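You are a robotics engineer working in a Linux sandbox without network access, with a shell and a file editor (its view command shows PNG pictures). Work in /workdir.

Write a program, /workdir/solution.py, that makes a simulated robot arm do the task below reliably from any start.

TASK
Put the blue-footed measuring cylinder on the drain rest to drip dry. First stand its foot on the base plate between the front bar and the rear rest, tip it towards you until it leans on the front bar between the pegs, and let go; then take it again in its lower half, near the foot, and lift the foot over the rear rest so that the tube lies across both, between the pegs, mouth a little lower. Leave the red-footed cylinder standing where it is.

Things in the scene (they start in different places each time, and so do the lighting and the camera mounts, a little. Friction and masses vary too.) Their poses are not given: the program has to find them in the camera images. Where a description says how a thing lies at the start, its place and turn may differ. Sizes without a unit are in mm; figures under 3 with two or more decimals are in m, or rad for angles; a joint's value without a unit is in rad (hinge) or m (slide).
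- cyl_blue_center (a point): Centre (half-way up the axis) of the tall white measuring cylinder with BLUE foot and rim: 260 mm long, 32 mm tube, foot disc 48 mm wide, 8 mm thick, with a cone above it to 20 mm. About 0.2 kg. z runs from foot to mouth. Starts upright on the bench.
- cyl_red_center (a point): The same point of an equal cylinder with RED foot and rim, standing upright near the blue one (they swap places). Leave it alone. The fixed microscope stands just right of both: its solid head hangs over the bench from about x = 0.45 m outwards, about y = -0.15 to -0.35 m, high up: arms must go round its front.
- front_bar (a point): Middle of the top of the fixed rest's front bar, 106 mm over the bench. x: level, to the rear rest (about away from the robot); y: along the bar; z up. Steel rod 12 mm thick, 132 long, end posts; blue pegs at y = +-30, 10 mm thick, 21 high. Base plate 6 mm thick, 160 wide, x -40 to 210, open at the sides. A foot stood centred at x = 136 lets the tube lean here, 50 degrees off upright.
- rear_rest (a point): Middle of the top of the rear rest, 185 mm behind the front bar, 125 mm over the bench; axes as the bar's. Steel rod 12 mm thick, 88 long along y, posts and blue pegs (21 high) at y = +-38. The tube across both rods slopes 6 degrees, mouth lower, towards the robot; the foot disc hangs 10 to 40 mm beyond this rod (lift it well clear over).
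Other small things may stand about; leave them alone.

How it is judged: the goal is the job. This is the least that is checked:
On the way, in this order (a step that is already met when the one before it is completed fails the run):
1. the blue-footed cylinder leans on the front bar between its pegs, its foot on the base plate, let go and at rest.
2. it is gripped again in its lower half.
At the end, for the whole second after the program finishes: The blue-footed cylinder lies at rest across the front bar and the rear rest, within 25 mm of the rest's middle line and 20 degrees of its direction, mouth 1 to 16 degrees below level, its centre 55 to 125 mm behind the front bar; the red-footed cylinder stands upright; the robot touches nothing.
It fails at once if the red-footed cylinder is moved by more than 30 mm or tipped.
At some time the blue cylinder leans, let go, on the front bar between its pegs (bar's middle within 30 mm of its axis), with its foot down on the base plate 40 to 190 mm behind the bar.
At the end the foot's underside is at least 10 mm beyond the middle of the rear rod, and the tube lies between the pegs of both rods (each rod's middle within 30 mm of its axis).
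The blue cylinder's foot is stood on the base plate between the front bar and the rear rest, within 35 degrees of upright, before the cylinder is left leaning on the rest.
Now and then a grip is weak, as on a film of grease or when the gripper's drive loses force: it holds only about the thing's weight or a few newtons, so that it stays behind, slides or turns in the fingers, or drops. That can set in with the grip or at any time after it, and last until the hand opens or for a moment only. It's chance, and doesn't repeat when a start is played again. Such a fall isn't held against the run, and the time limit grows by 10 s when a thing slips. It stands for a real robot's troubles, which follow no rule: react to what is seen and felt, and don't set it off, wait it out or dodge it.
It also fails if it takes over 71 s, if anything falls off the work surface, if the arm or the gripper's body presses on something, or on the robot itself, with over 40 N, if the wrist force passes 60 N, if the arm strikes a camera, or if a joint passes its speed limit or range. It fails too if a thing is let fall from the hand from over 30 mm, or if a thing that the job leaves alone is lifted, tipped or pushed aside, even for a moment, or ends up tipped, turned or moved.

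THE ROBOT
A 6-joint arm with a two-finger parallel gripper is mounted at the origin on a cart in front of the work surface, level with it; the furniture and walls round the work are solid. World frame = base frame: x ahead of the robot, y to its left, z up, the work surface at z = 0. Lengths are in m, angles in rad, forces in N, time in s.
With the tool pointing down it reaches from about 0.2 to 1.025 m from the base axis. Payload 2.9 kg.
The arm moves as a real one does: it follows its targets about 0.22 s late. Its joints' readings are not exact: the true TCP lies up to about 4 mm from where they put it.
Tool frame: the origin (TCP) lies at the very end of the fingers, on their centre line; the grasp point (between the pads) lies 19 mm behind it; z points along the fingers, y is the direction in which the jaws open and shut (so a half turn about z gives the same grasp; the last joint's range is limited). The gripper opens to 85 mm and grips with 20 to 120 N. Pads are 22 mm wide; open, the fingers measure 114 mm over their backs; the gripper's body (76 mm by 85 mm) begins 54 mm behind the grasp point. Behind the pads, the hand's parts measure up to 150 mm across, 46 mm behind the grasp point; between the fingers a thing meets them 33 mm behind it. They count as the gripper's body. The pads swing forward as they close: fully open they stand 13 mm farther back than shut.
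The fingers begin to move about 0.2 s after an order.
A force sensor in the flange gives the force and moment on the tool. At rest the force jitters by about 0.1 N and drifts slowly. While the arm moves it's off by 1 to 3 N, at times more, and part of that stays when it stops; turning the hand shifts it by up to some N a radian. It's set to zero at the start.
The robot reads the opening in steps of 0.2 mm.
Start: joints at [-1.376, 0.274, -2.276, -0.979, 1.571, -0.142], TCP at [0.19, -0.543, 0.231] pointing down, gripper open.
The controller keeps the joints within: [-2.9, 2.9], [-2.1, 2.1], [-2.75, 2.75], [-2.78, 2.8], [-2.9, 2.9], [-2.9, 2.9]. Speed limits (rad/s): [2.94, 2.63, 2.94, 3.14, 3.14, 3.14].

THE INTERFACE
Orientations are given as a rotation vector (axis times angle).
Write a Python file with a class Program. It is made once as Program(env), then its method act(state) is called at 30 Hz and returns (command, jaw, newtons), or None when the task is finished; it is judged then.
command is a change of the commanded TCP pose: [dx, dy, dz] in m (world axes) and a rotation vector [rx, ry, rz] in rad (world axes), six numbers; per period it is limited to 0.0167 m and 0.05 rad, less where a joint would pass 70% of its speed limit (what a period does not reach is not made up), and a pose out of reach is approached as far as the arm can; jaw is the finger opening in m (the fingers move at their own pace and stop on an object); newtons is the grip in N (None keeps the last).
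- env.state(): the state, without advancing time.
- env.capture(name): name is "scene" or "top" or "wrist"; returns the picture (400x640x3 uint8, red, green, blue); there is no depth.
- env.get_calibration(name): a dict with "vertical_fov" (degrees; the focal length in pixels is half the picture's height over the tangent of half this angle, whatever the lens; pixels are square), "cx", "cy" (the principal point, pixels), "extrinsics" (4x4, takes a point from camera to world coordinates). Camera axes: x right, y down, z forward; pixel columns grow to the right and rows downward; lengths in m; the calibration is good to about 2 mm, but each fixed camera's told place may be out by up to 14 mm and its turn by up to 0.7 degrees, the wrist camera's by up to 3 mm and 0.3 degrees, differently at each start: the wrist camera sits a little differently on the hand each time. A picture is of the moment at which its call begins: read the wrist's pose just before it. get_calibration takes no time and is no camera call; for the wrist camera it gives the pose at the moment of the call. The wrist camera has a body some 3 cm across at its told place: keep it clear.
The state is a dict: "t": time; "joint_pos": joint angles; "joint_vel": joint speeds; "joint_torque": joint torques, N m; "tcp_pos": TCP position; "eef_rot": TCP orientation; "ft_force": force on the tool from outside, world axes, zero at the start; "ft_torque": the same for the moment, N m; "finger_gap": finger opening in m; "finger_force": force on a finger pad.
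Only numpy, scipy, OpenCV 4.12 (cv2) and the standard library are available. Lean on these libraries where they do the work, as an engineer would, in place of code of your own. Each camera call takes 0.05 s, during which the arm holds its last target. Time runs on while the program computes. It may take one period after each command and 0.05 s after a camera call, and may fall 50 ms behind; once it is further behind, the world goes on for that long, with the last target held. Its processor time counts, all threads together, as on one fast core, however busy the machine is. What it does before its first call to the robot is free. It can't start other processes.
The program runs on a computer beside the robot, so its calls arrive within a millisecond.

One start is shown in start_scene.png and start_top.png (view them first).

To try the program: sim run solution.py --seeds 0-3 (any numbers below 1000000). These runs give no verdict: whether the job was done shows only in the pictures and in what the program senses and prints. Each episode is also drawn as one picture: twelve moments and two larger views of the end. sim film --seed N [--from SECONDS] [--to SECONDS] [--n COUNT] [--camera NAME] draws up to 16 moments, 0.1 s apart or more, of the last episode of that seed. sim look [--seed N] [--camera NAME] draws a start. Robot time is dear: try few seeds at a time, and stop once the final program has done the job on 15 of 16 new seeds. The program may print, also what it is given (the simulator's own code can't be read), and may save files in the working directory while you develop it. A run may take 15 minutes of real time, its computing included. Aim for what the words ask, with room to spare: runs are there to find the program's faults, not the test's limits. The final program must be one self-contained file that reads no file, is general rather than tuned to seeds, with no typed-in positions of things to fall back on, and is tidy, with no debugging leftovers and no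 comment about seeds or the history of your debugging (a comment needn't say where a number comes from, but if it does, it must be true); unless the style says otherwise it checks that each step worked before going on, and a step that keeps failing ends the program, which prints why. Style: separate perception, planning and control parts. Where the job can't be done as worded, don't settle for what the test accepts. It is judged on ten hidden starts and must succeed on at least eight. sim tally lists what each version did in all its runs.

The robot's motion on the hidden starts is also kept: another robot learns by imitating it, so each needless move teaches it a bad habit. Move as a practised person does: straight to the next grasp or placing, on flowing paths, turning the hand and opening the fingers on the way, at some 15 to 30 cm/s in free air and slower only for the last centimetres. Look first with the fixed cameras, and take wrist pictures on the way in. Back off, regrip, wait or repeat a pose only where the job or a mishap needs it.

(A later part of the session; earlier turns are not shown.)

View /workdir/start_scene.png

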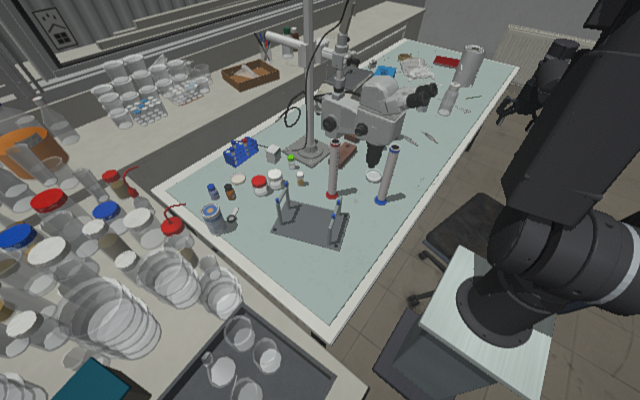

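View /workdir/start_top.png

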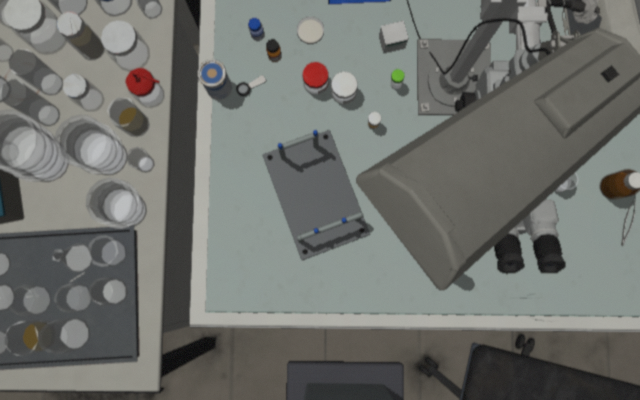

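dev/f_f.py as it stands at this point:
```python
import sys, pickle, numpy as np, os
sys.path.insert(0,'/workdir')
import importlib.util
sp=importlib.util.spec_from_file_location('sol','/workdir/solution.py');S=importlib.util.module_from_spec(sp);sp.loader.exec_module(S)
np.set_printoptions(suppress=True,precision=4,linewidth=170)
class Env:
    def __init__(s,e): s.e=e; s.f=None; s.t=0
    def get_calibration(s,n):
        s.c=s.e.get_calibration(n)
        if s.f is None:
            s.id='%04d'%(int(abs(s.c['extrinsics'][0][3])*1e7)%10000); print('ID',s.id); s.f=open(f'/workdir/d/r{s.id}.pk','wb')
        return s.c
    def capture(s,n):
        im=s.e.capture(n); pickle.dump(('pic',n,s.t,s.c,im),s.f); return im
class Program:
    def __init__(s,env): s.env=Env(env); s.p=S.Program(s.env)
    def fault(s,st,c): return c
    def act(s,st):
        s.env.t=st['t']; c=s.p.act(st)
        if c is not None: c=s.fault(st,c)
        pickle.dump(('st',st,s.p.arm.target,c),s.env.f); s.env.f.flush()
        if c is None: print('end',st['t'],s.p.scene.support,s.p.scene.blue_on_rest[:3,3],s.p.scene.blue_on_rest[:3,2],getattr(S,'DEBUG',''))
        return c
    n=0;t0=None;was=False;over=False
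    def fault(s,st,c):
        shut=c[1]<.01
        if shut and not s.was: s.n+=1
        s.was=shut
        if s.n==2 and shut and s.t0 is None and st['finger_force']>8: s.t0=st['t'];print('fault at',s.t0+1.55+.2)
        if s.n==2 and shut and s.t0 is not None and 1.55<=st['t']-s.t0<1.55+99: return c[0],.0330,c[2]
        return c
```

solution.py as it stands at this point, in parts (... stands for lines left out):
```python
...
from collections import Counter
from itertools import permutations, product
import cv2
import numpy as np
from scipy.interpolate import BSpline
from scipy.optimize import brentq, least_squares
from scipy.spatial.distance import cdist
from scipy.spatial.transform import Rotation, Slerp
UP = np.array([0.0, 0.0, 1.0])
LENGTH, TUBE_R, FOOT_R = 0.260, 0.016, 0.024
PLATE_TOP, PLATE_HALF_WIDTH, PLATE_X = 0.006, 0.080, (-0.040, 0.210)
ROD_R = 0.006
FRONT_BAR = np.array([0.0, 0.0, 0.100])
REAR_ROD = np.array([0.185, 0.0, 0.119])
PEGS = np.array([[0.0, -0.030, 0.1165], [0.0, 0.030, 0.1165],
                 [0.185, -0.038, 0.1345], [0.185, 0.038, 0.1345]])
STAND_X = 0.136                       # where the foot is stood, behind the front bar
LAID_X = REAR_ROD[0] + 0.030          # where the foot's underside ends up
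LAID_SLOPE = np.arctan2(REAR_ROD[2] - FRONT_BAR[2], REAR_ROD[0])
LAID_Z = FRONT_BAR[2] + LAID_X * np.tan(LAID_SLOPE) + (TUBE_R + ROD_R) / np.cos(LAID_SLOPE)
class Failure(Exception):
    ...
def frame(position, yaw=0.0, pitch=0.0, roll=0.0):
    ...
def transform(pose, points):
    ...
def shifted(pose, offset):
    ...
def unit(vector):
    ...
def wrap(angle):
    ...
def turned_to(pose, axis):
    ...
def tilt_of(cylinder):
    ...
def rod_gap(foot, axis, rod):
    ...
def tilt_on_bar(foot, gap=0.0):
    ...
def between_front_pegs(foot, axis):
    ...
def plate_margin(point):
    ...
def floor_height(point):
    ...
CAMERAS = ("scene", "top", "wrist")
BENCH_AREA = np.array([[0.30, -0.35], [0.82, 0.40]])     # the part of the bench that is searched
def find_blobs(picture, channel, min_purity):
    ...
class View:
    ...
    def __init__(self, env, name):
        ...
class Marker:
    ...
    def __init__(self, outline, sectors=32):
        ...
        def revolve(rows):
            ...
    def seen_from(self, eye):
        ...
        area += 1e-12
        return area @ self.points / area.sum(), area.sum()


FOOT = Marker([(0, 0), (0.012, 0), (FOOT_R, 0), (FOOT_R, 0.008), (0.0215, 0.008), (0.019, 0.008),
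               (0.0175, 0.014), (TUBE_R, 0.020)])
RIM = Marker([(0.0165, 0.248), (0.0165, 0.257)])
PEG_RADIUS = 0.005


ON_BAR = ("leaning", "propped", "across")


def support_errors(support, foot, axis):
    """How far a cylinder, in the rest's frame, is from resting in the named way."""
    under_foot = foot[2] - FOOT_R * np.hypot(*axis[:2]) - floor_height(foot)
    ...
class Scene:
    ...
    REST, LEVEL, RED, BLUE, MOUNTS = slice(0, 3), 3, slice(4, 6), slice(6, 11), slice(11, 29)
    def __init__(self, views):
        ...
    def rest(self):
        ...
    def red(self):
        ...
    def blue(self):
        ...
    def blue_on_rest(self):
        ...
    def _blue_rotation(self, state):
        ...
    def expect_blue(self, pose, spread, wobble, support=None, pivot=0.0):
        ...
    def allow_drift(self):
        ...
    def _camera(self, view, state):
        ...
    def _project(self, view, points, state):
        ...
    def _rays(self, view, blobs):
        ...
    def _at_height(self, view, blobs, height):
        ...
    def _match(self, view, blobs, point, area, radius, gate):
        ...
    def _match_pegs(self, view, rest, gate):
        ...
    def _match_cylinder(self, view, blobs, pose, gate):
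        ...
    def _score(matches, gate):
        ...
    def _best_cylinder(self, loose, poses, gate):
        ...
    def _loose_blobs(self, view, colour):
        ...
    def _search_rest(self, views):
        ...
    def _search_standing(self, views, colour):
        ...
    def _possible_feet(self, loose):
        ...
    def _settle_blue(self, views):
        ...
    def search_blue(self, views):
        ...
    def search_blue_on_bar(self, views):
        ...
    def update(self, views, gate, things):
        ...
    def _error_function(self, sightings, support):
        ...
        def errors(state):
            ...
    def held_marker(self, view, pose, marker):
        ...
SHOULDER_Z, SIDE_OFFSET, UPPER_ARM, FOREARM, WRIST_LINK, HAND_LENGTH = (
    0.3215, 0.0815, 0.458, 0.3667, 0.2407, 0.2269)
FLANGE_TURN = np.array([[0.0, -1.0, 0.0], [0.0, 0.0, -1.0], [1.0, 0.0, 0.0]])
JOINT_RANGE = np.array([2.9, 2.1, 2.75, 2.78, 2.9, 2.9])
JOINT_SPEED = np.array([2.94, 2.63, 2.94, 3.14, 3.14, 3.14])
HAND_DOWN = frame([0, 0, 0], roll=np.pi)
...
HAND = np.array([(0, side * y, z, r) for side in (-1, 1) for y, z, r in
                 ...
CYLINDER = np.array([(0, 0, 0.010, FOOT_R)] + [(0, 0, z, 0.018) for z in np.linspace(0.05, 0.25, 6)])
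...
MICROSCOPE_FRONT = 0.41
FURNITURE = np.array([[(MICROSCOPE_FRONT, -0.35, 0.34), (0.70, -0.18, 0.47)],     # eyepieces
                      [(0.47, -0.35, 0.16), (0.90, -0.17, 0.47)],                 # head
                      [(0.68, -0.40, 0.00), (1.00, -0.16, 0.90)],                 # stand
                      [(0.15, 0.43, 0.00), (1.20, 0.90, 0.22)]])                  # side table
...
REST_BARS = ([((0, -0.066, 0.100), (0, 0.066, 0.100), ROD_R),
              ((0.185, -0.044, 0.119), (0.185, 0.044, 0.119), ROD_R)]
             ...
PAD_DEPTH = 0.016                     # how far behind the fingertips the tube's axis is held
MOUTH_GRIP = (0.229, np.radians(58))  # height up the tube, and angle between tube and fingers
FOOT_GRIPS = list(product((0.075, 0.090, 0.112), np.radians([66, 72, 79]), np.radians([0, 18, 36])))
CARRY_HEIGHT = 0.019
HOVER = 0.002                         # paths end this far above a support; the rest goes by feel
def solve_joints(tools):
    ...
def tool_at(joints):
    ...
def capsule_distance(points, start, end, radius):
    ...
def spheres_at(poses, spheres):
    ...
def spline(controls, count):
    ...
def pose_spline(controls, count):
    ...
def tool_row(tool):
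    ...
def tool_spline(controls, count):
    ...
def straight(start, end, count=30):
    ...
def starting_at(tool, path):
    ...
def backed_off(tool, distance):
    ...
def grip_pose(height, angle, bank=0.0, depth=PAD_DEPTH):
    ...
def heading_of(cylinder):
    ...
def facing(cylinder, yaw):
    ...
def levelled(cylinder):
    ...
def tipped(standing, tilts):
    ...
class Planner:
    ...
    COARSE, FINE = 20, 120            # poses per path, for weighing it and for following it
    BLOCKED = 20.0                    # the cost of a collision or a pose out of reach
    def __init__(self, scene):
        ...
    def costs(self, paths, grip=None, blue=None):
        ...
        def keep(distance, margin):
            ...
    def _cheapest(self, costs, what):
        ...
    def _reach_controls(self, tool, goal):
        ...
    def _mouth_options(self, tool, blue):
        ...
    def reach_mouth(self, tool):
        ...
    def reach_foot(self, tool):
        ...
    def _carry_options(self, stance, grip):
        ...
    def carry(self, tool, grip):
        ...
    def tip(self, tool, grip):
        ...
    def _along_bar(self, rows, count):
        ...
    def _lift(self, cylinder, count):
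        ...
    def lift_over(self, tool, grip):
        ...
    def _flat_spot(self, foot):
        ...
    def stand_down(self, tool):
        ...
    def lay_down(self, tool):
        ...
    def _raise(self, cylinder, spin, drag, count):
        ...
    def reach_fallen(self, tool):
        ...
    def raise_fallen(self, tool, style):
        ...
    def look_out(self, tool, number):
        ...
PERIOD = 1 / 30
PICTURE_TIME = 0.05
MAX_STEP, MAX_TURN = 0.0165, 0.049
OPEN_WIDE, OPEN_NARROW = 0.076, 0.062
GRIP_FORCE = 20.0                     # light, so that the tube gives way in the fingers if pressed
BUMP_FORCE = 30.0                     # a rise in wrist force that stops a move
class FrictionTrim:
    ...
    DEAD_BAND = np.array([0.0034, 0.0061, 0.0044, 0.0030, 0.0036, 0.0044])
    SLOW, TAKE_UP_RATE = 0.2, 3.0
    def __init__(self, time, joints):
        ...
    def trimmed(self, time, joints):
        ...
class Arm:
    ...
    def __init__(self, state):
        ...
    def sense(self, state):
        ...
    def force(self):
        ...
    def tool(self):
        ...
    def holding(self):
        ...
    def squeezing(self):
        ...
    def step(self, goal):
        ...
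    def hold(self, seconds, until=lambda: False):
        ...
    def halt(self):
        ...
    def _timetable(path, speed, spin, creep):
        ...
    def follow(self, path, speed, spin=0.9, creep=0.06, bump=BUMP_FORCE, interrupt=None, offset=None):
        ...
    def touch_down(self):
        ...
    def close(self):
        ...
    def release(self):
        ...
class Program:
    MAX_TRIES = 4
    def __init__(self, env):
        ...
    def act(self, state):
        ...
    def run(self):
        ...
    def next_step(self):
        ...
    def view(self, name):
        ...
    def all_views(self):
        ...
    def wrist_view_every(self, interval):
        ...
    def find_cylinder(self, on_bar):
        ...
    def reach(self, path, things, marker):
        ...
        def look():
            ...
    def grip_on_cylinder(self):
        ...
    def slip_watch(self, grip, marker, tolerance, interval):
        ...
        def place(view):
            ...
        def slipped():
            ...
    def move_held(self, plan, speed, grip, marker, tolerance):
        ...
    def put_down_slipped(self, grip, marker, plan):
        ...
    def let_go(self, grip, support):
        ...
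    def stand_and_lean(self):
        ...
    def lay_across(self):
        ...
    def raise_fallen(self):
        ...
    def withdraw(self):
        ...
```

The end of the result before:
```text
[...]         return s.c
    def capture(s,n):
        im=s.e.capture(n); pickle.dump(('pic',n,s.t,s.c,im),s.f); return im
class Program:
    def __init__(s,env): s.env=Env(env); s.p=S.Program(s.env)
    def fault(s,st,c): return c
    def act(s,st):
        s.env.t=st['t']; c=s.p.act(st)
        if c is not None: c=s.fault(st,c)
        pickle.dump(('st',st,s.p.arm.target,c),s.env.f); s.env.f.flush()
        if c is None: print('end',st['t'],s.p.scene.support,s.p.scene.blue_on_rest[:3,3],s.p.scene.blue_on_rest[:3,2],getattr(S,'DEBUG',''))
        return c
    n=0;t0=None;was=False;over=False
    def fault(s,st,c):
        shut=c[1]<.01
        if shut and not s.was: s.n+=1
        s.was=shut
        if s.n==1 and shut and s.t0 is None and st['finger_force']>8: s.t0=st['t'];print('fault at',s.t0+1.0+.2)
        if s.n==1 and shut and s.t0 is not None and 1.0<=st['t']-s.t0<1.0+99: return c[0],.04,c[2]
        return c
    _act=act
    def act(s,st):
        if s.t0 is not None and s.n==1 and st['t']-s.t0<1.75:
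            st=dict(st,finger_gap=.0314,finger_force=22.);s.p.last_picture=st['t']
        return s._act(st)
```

```bash
cd /workdir && (timeout 900 python3 -m dev.rand | tail -15); sim run dev/f_t.py --seeds 5; sim run dev/f_f.py --seeds 13
```

```text
[0.49 0.15 0.53] red [0.66 0.02] blue [ 0.57 -0.11] yaw 1.88 [1.22 1.02 0.35 0.33 0.31] [0.045 0.052 0.103] 0.21
[0.5  0.23 0.32] red [ 0.63 -0.05] blue [ 0.53 -0.12] yaw 1.88 [1.72 1.32 0.36 0.33 0.31] [0.024 0.024 0.219] 0.07
[0.48 0.24 0.55] red [0.59 0.04] blue [ 0.46 -0.04] yaw 1.61 [1.14 1.03 0.36 0.33 0.31] [0.049 0.029 0.138] 0.19
[0.44 0.22 0.61] red [ 0.55 -0.1 ] blue [0.44 0.04] yaw -0.35 [1.14 0.39 0.35 0.35 0.31] [0.044 0.044 0.243] 0.5
[0.49 0.24 0.49] red [ 0.42 -0.1 ] blue [0.63 0.06] yaw -0.07 [1.45 0.3  0.36 0.33 0.31] [0.106 0.21  0.241] 0.57
[0.44 0.19 0.41] red [ 0.58 -0.06] blue [ 0.7  -0.14] yaw 1.61 [1.8  2.71 0.35 0.35 0.32] [0.036 0.021 0.196] 0.23
[0.47 0.16 0.21] red [ 0.57 -0.1 ] blue [ 0.65 -0.  ] yaw 0.49 [1.43 0.25 0.35 0.35 0.32] [0.094 0.089 0.185] 0.52
[0.45 0.24 0.48] red [0.58 0.04] blue [ 0.58 -0.06] yaw 0.21 [3.67 1.77 0.35 0.33 0.31] [0.013 0.013 0.15 ] 0.14
[0.48 0.19 0.27] red [0.4  0.05] blue [ 0.7  -0.11] yaw 1.33 [1.32 0.57 0.35 0.41 1.24] [0.11  0.188 0.058] 0.14
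[0.43 0.23 0.58] red [ 0.63 -0.01] blue [ 0.56 -0.08] yaw 2.16 [2.54 2.08 0.35 0.35 0.32] [0.011 0.011 0.218] 0.09
[0.47 0.18 0.17] red [ 0.64 -0.  ] blue [ 0.45 -0.14] yaw 1.61 [1.27 1.12 0.35 0.34 0.31] [0.11  0.043 0.115] 0.12
[0.51 0.09 0.32] red [ 0.41 -0.01] blue [ 0.62 -0.03] yaw 0.49 [1.37 0.22 0.36 0.32 1.06] [0.103 0.163 0.045] 0.31
[0.47 0.12 0.07] red [ 0.56 -0.01] blue [ 0.44 -0.13] yaw 1.33 [1.21 1.5  0.35 0.35 0.33] [0.034 0.023 0.049] 0.08
[0.55 0.1  0.31] red [0.43 0.02] blue [ 0.55 -0.1 ] yaw 0.77 [1.21 0.38 0.49 0.44 2.  ] [0.089 0.089 0.037] 0.22
[0.5  0.14 0.18] red [ 0.73 -0.11] blue [ 0.56 -0.14] yaw 1.61 [1.38 1.15 0.36 0.33 0.31] [0.077 0.042 0.191] 0.2
seed 5: ran (34.72 s, 0.35 s of it while the program computed)
  peaks (forces smoothed over 0.04 s; joint_speed as a share of its limit): {'wrist_N': 24.44, 'joint_speed': 0.46}
  printed:
    ID 4584
    fault at 5.8833
    At 6.7 s the cylinder slipped while it was carried; looking at the cylinder again.
    end 33.2667 across [0.2163 0.0027 0.1445] [-0.9947 -0.007  -0.1028] 
seed 5 drawn, picture: /workdir/pics/film_37_5.png
1 run
seed 13: ran (20.19 s, 0.62 s of it while the program computed)
  peaks (forces smoothed over 0.04 s; joint_speed as a share of its limit): {'wrist_N': 27.84, 'joint_speed': 0.46}
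  printed:
    ID 3611
    fault at 13.65
    At 14.0 s the cylinder slipped while its foot was lifted; looking at the cylinder again.
    end 18.7417 across [0.2166 0.0008 0.1445] [-0.9946 -0.0026 -0.1035] 
seed 13 drawn, picture: /workdir/pics/film_38_13.png
1 run
```

View /workdir/pics/film_37_5.png

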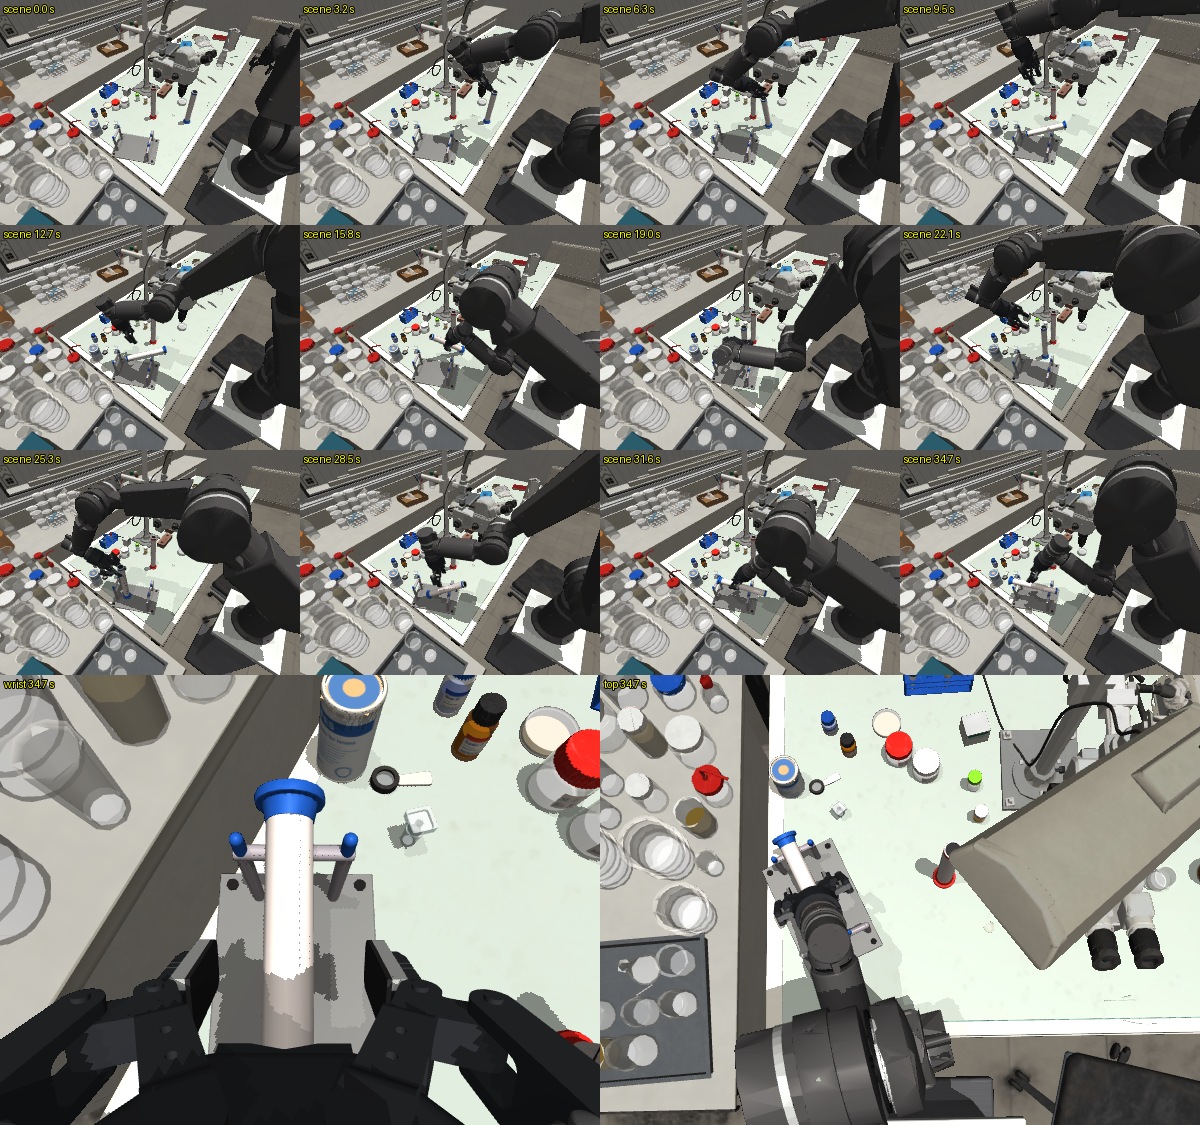

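```bash
cd /workdir && python3 - <<'E'
s=open('solution.py').read()
s=s.replace('''PEG_RADIUS = 0.005


ON_BAR = ("leaning", "propped", "across")
''','''PEG_RADIUS = 0.005
ON_BAR = ("leaning", "propped", "across")     # the ways of resting in which the front bar bears it
''')
open('solution.py','w').write(s)
E
sim run solution.py --seeds 100-103
```

```text
seed 100: ran (16.72 s, 0.12 s of it while the program computed)
  peaks (forces smoothed over 0.04 s; joint_speed as a share of its limit): {'wrist_N': 19.03, 'joint_speed': 0.46}
seed 101: ran (17.08 s)
  peaks (forces smoothed over 0.04 s; joint_speed as a share of its limit): {'wrist_N': 32.83, 'joint_speed': 0.46}
seed 102: ran (20.7 s)
  peaks (forces smoothed over 0.04 s; joint_speed as a share of its limit): {'wrist_N': 15.35, 'joint_speed': 0.46}
  printed:
    At 7.6 s the cylinder slipped while it was carried; looking at the cylinder again.
seed 103: ran (17.42 s, 0.13 s of it while the program computed)
  peaks (forces smoothed over 0.04 s; joint_speed as a share of its limit): {'wrist_N': 14.32, 'joint_speed': 0.46}
seed 100 drawn, picture: /workdir/pics/film_42_100.png
seed 101 drawn, picture: /workdir/pics/film_42_101.png
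seed 102 drawn, picture: /workdir/pics/film_42_102.png
seed 103 drawn, picture: /workdir/pics/film_42_103.png
4 run
```

View /workdir/pics/film_42_100.png

View /workdir/pics/film_42_101.png

View /workdir/pics/film_42_102.png

View /workdir/pics/film_42_103.png

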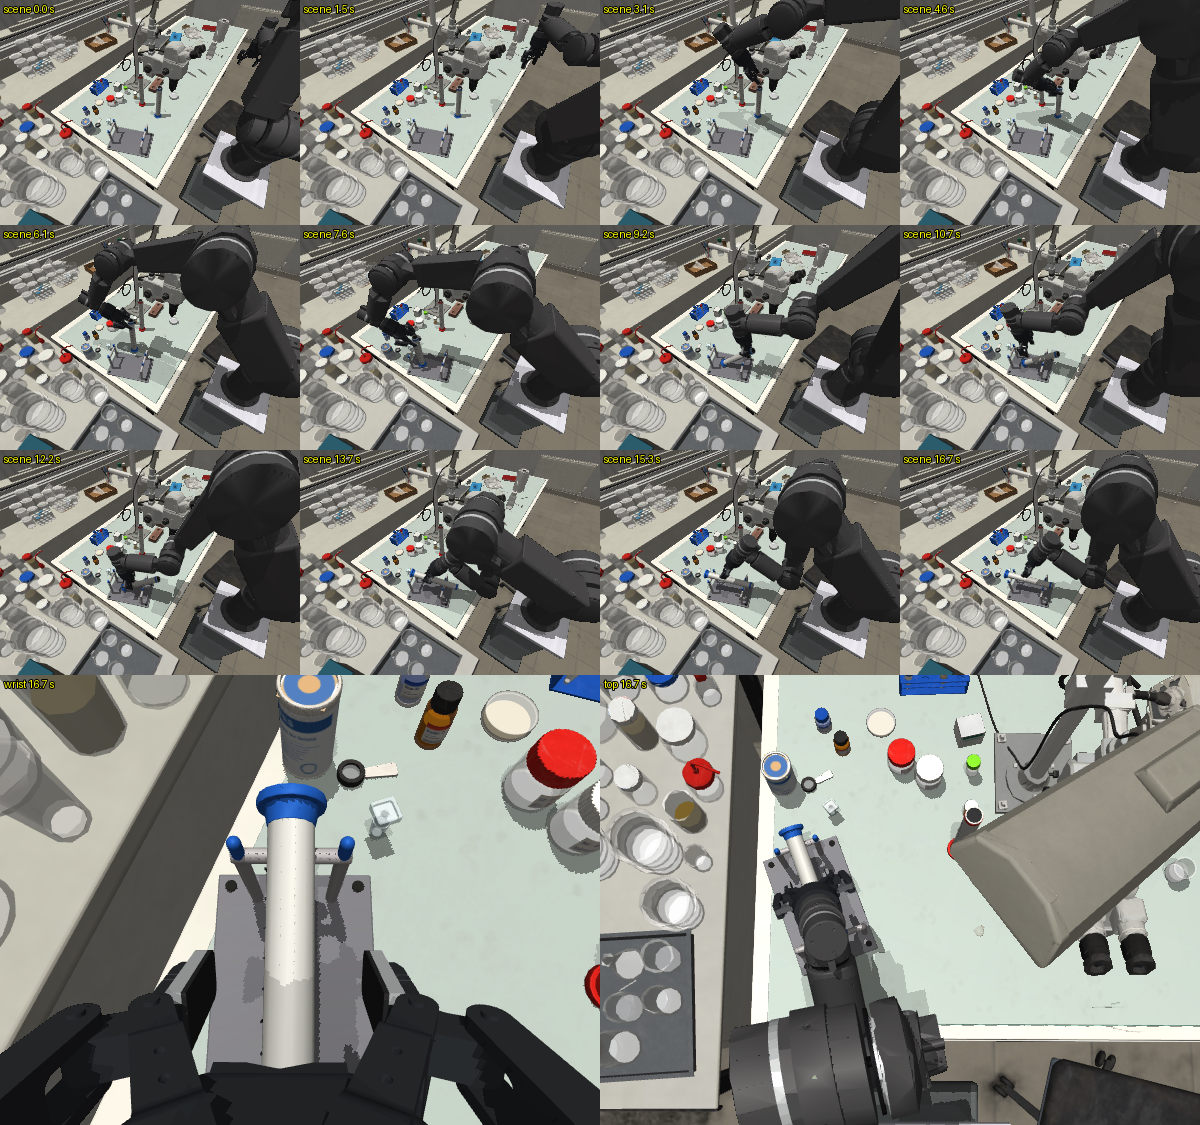

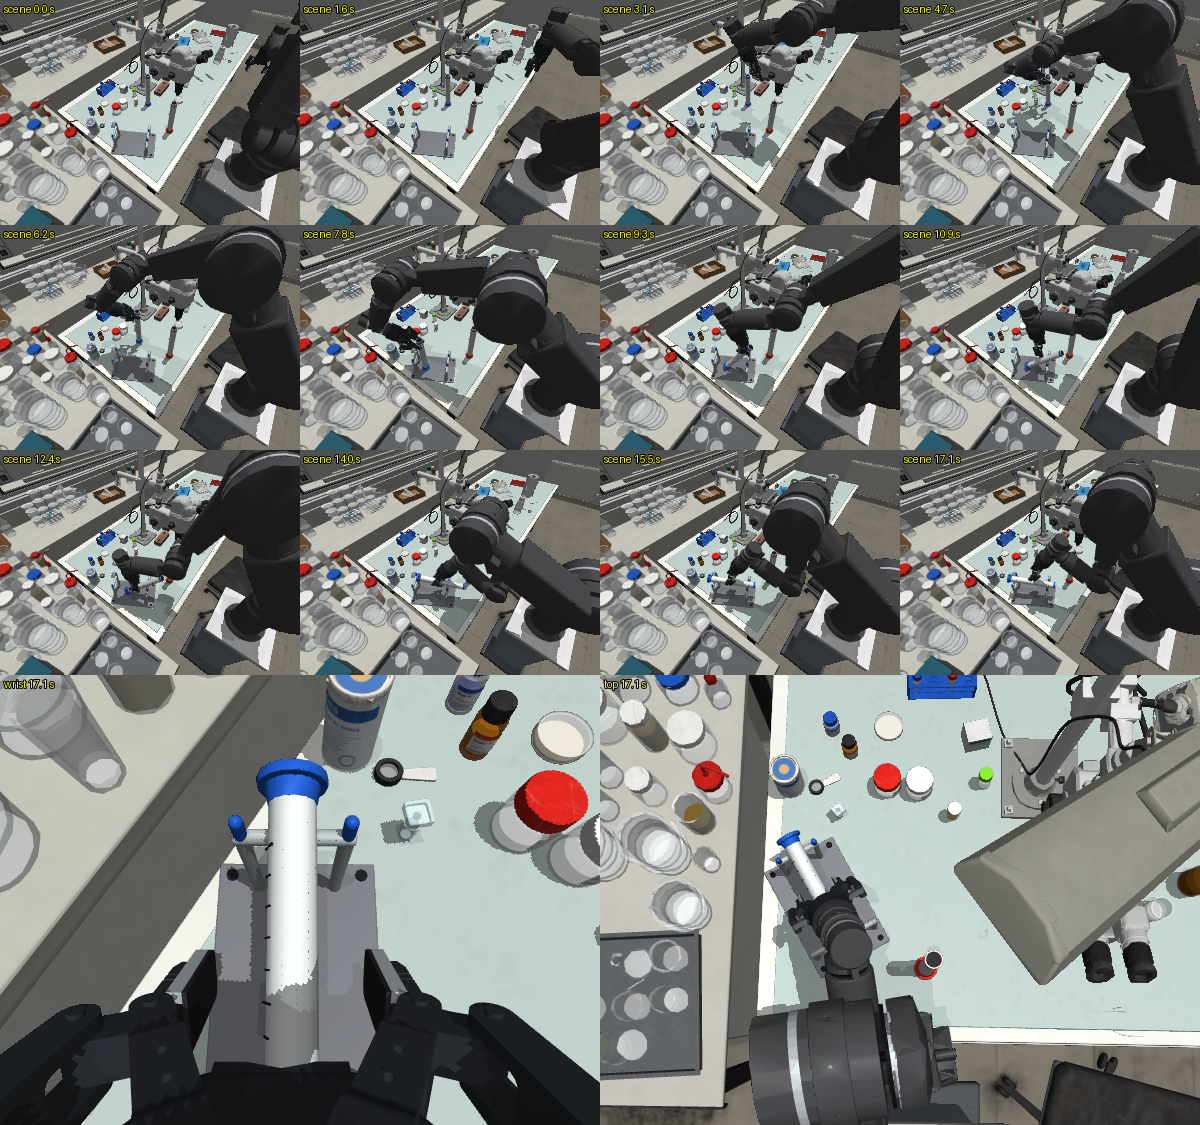

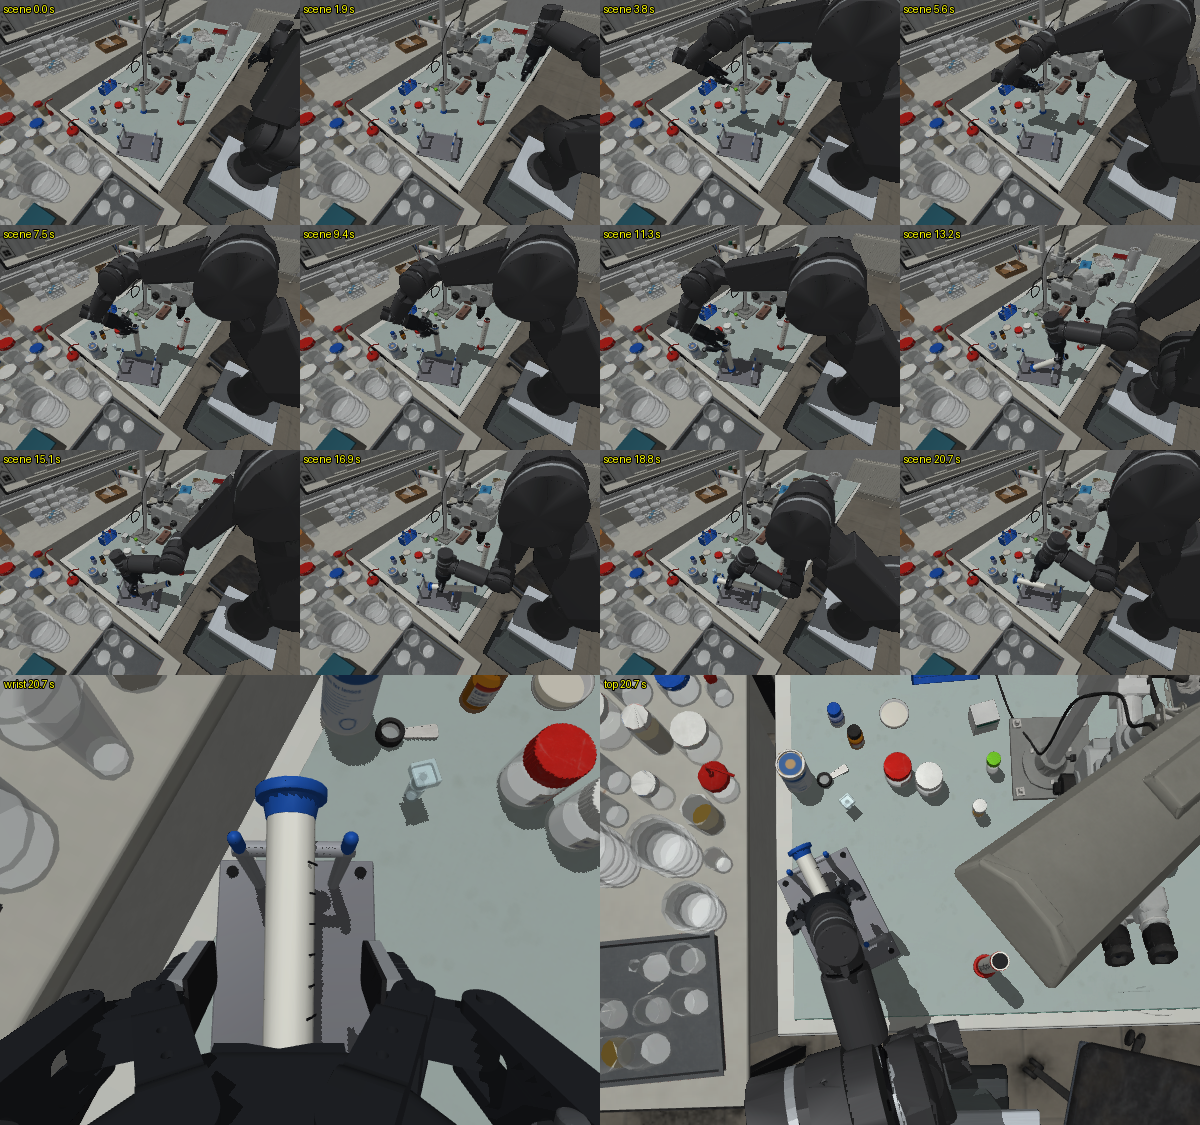

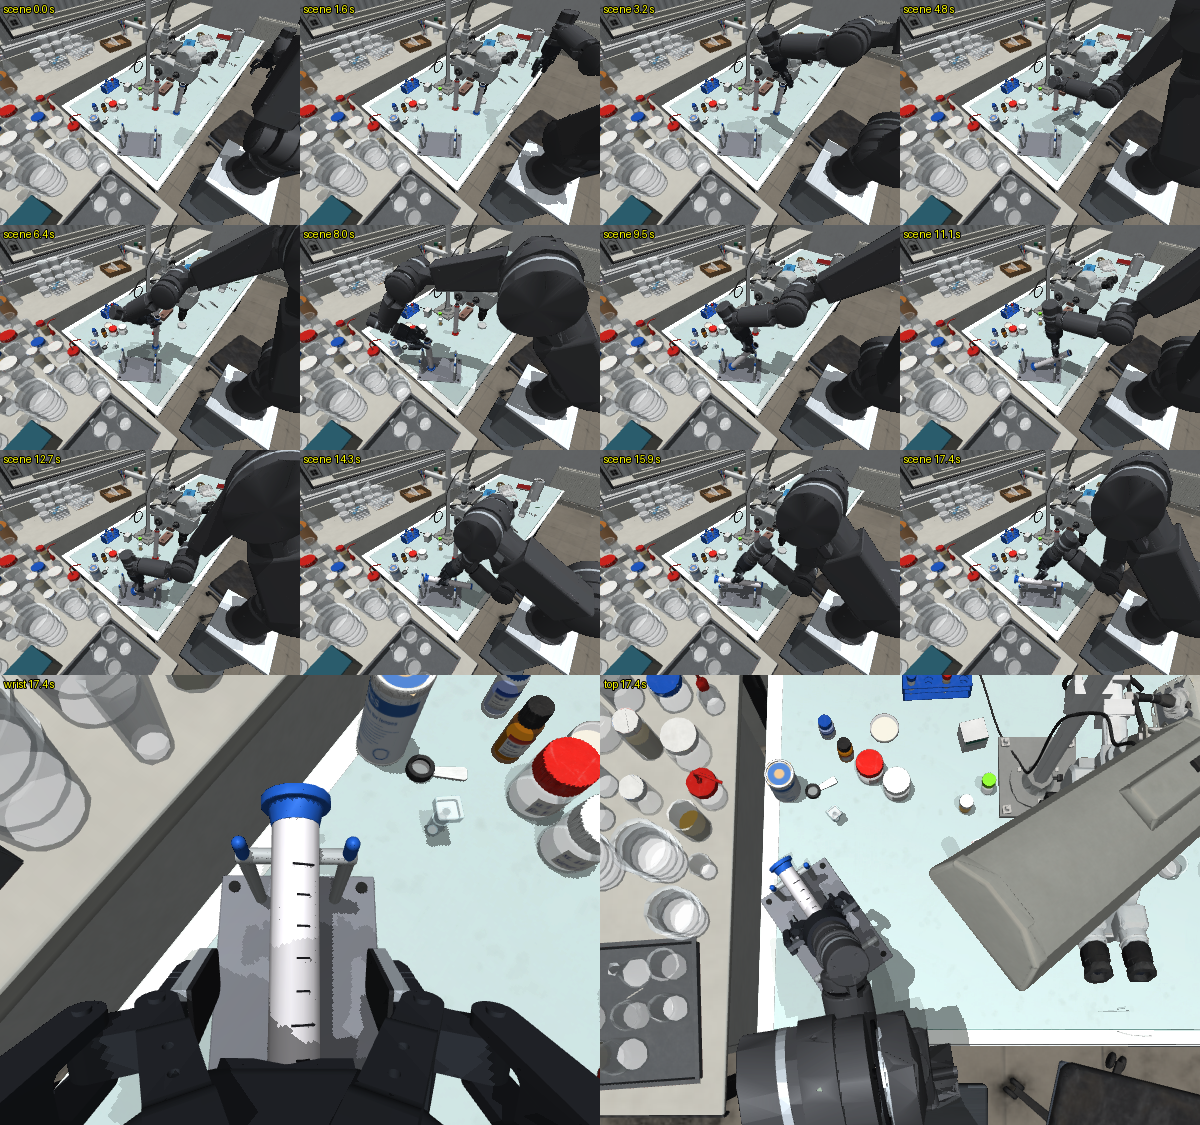

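```bash
cd /workdir && sim film --seed 102 --from 5.4 --to 8.4 --n 16 --camera wrist; sim run solution.py --seeds 104-109
```

```text
picture: /workdir/pics/part_3_102.png
seed 104: ran (16.47 s, 0.07 s of it while the program computed)
  peaks (forces smoothed over 0.04 s; joint_speed as a share of its limit): {'wrist_N': 24.03, 'joint_speed': 0.46}
seed 105: ran (16.64 s, 0.07 s of it while the program computed)
  peaks (forces smoothed over 0.04 s; joint_speed as a share of its limit): {'wrist_N': 22.65, 'joint_speed': 0.46}
seed 106: ran (16.87 s)
  peaks (forces smoothed over 0.04 s; joint_speed as a share of its limit): {'wrist_N': 23.52, 'joint_speed': 0.46}
seed 107: ran (20.63 s)
  peaks (forces smoothed over 0.04 s; joint_speed as a share of its limit): {'wrist_N': 24.37, 'joint_speed': 0.46}
  printed:
    At 7.7 s the cylinder slipped while it was carried; looking at the cylinder again.
seed 108: ran (16.32 s)
  peaks (forces smoothed over 0.04 s; joint_speed as a share of its limit): {'wrist_N': 19.88, 'joint_speed': 0.47}
seed 109: ran (16.75 s, 0.07 s of it while the program computed)
  peaks (forces smoothed over 0.04 s; joint_speed as a share of its limit): {'wrist_N': 17.04, 'joint_speed': 0.46}
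seed 104 drawn, picture: /workdir/pics/film_48_104.png
seed 105 drawn, picture: /workdir/pics/film_48_105.png
seed 106 drawn, picture: /workdir/pics/film_48_106.png
seed 107 drawn, picture: /workdir/pics/film_48_107.png
seed 108 drawn, picture: /workdir/pics/film_48_108.png
seed 109 drawn, picture: /workdir/pics/film_48_109.png
6 run
```

View /workdir/pics/part_3_102.png

```bash
cd /workdir && sim film --seed 107 --from 5.4 --to 8.4 --n 16 --camera wrist
```

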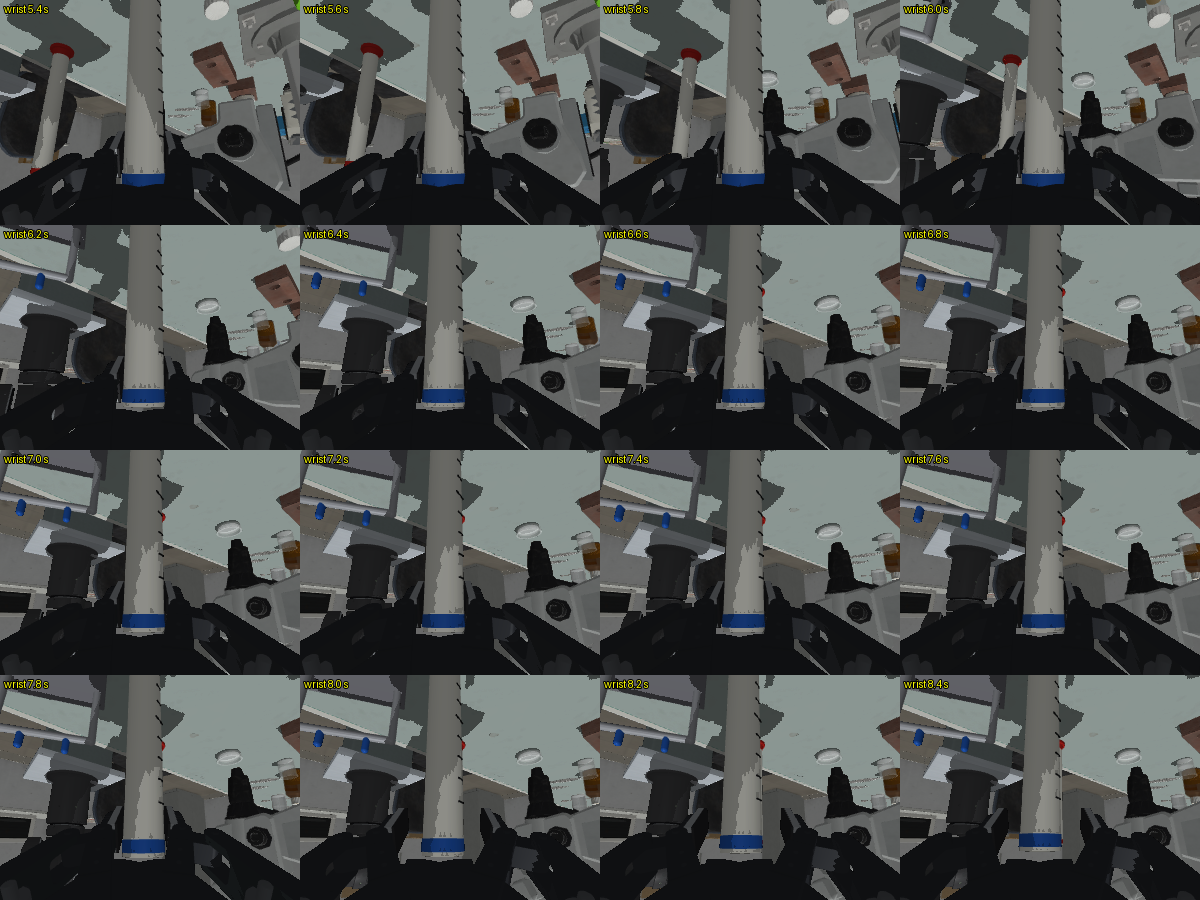

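```text
picture: /workdir/pics/part_4_107.png
```

View /workdir/pics/part_4_107.png

```bash
cd /workdir && cat > dev/ends.py <<'E'
import sys,cv2,numpy as np
out=sys.argv[1]; rows=[]
for f in sys.argv[2:]:
    im=cv2.imread(f); h=im.shape[0]
    a=im[450:675,0:300]; b=im[225:450,600:1200]
    end=cv2.resize(im[675:],(600,225))
    r=np.hstack([b,end]); cv2.putText(r,f.split('_')[-1][:-4],(5,215),0,0.8,(0,255,255),2); rows.append(r)
cv2.imwrite(out,np.vstack(rows))
E
python3 dev/ends.py pics/e1.png pics/film_48_10[4-9].png
```

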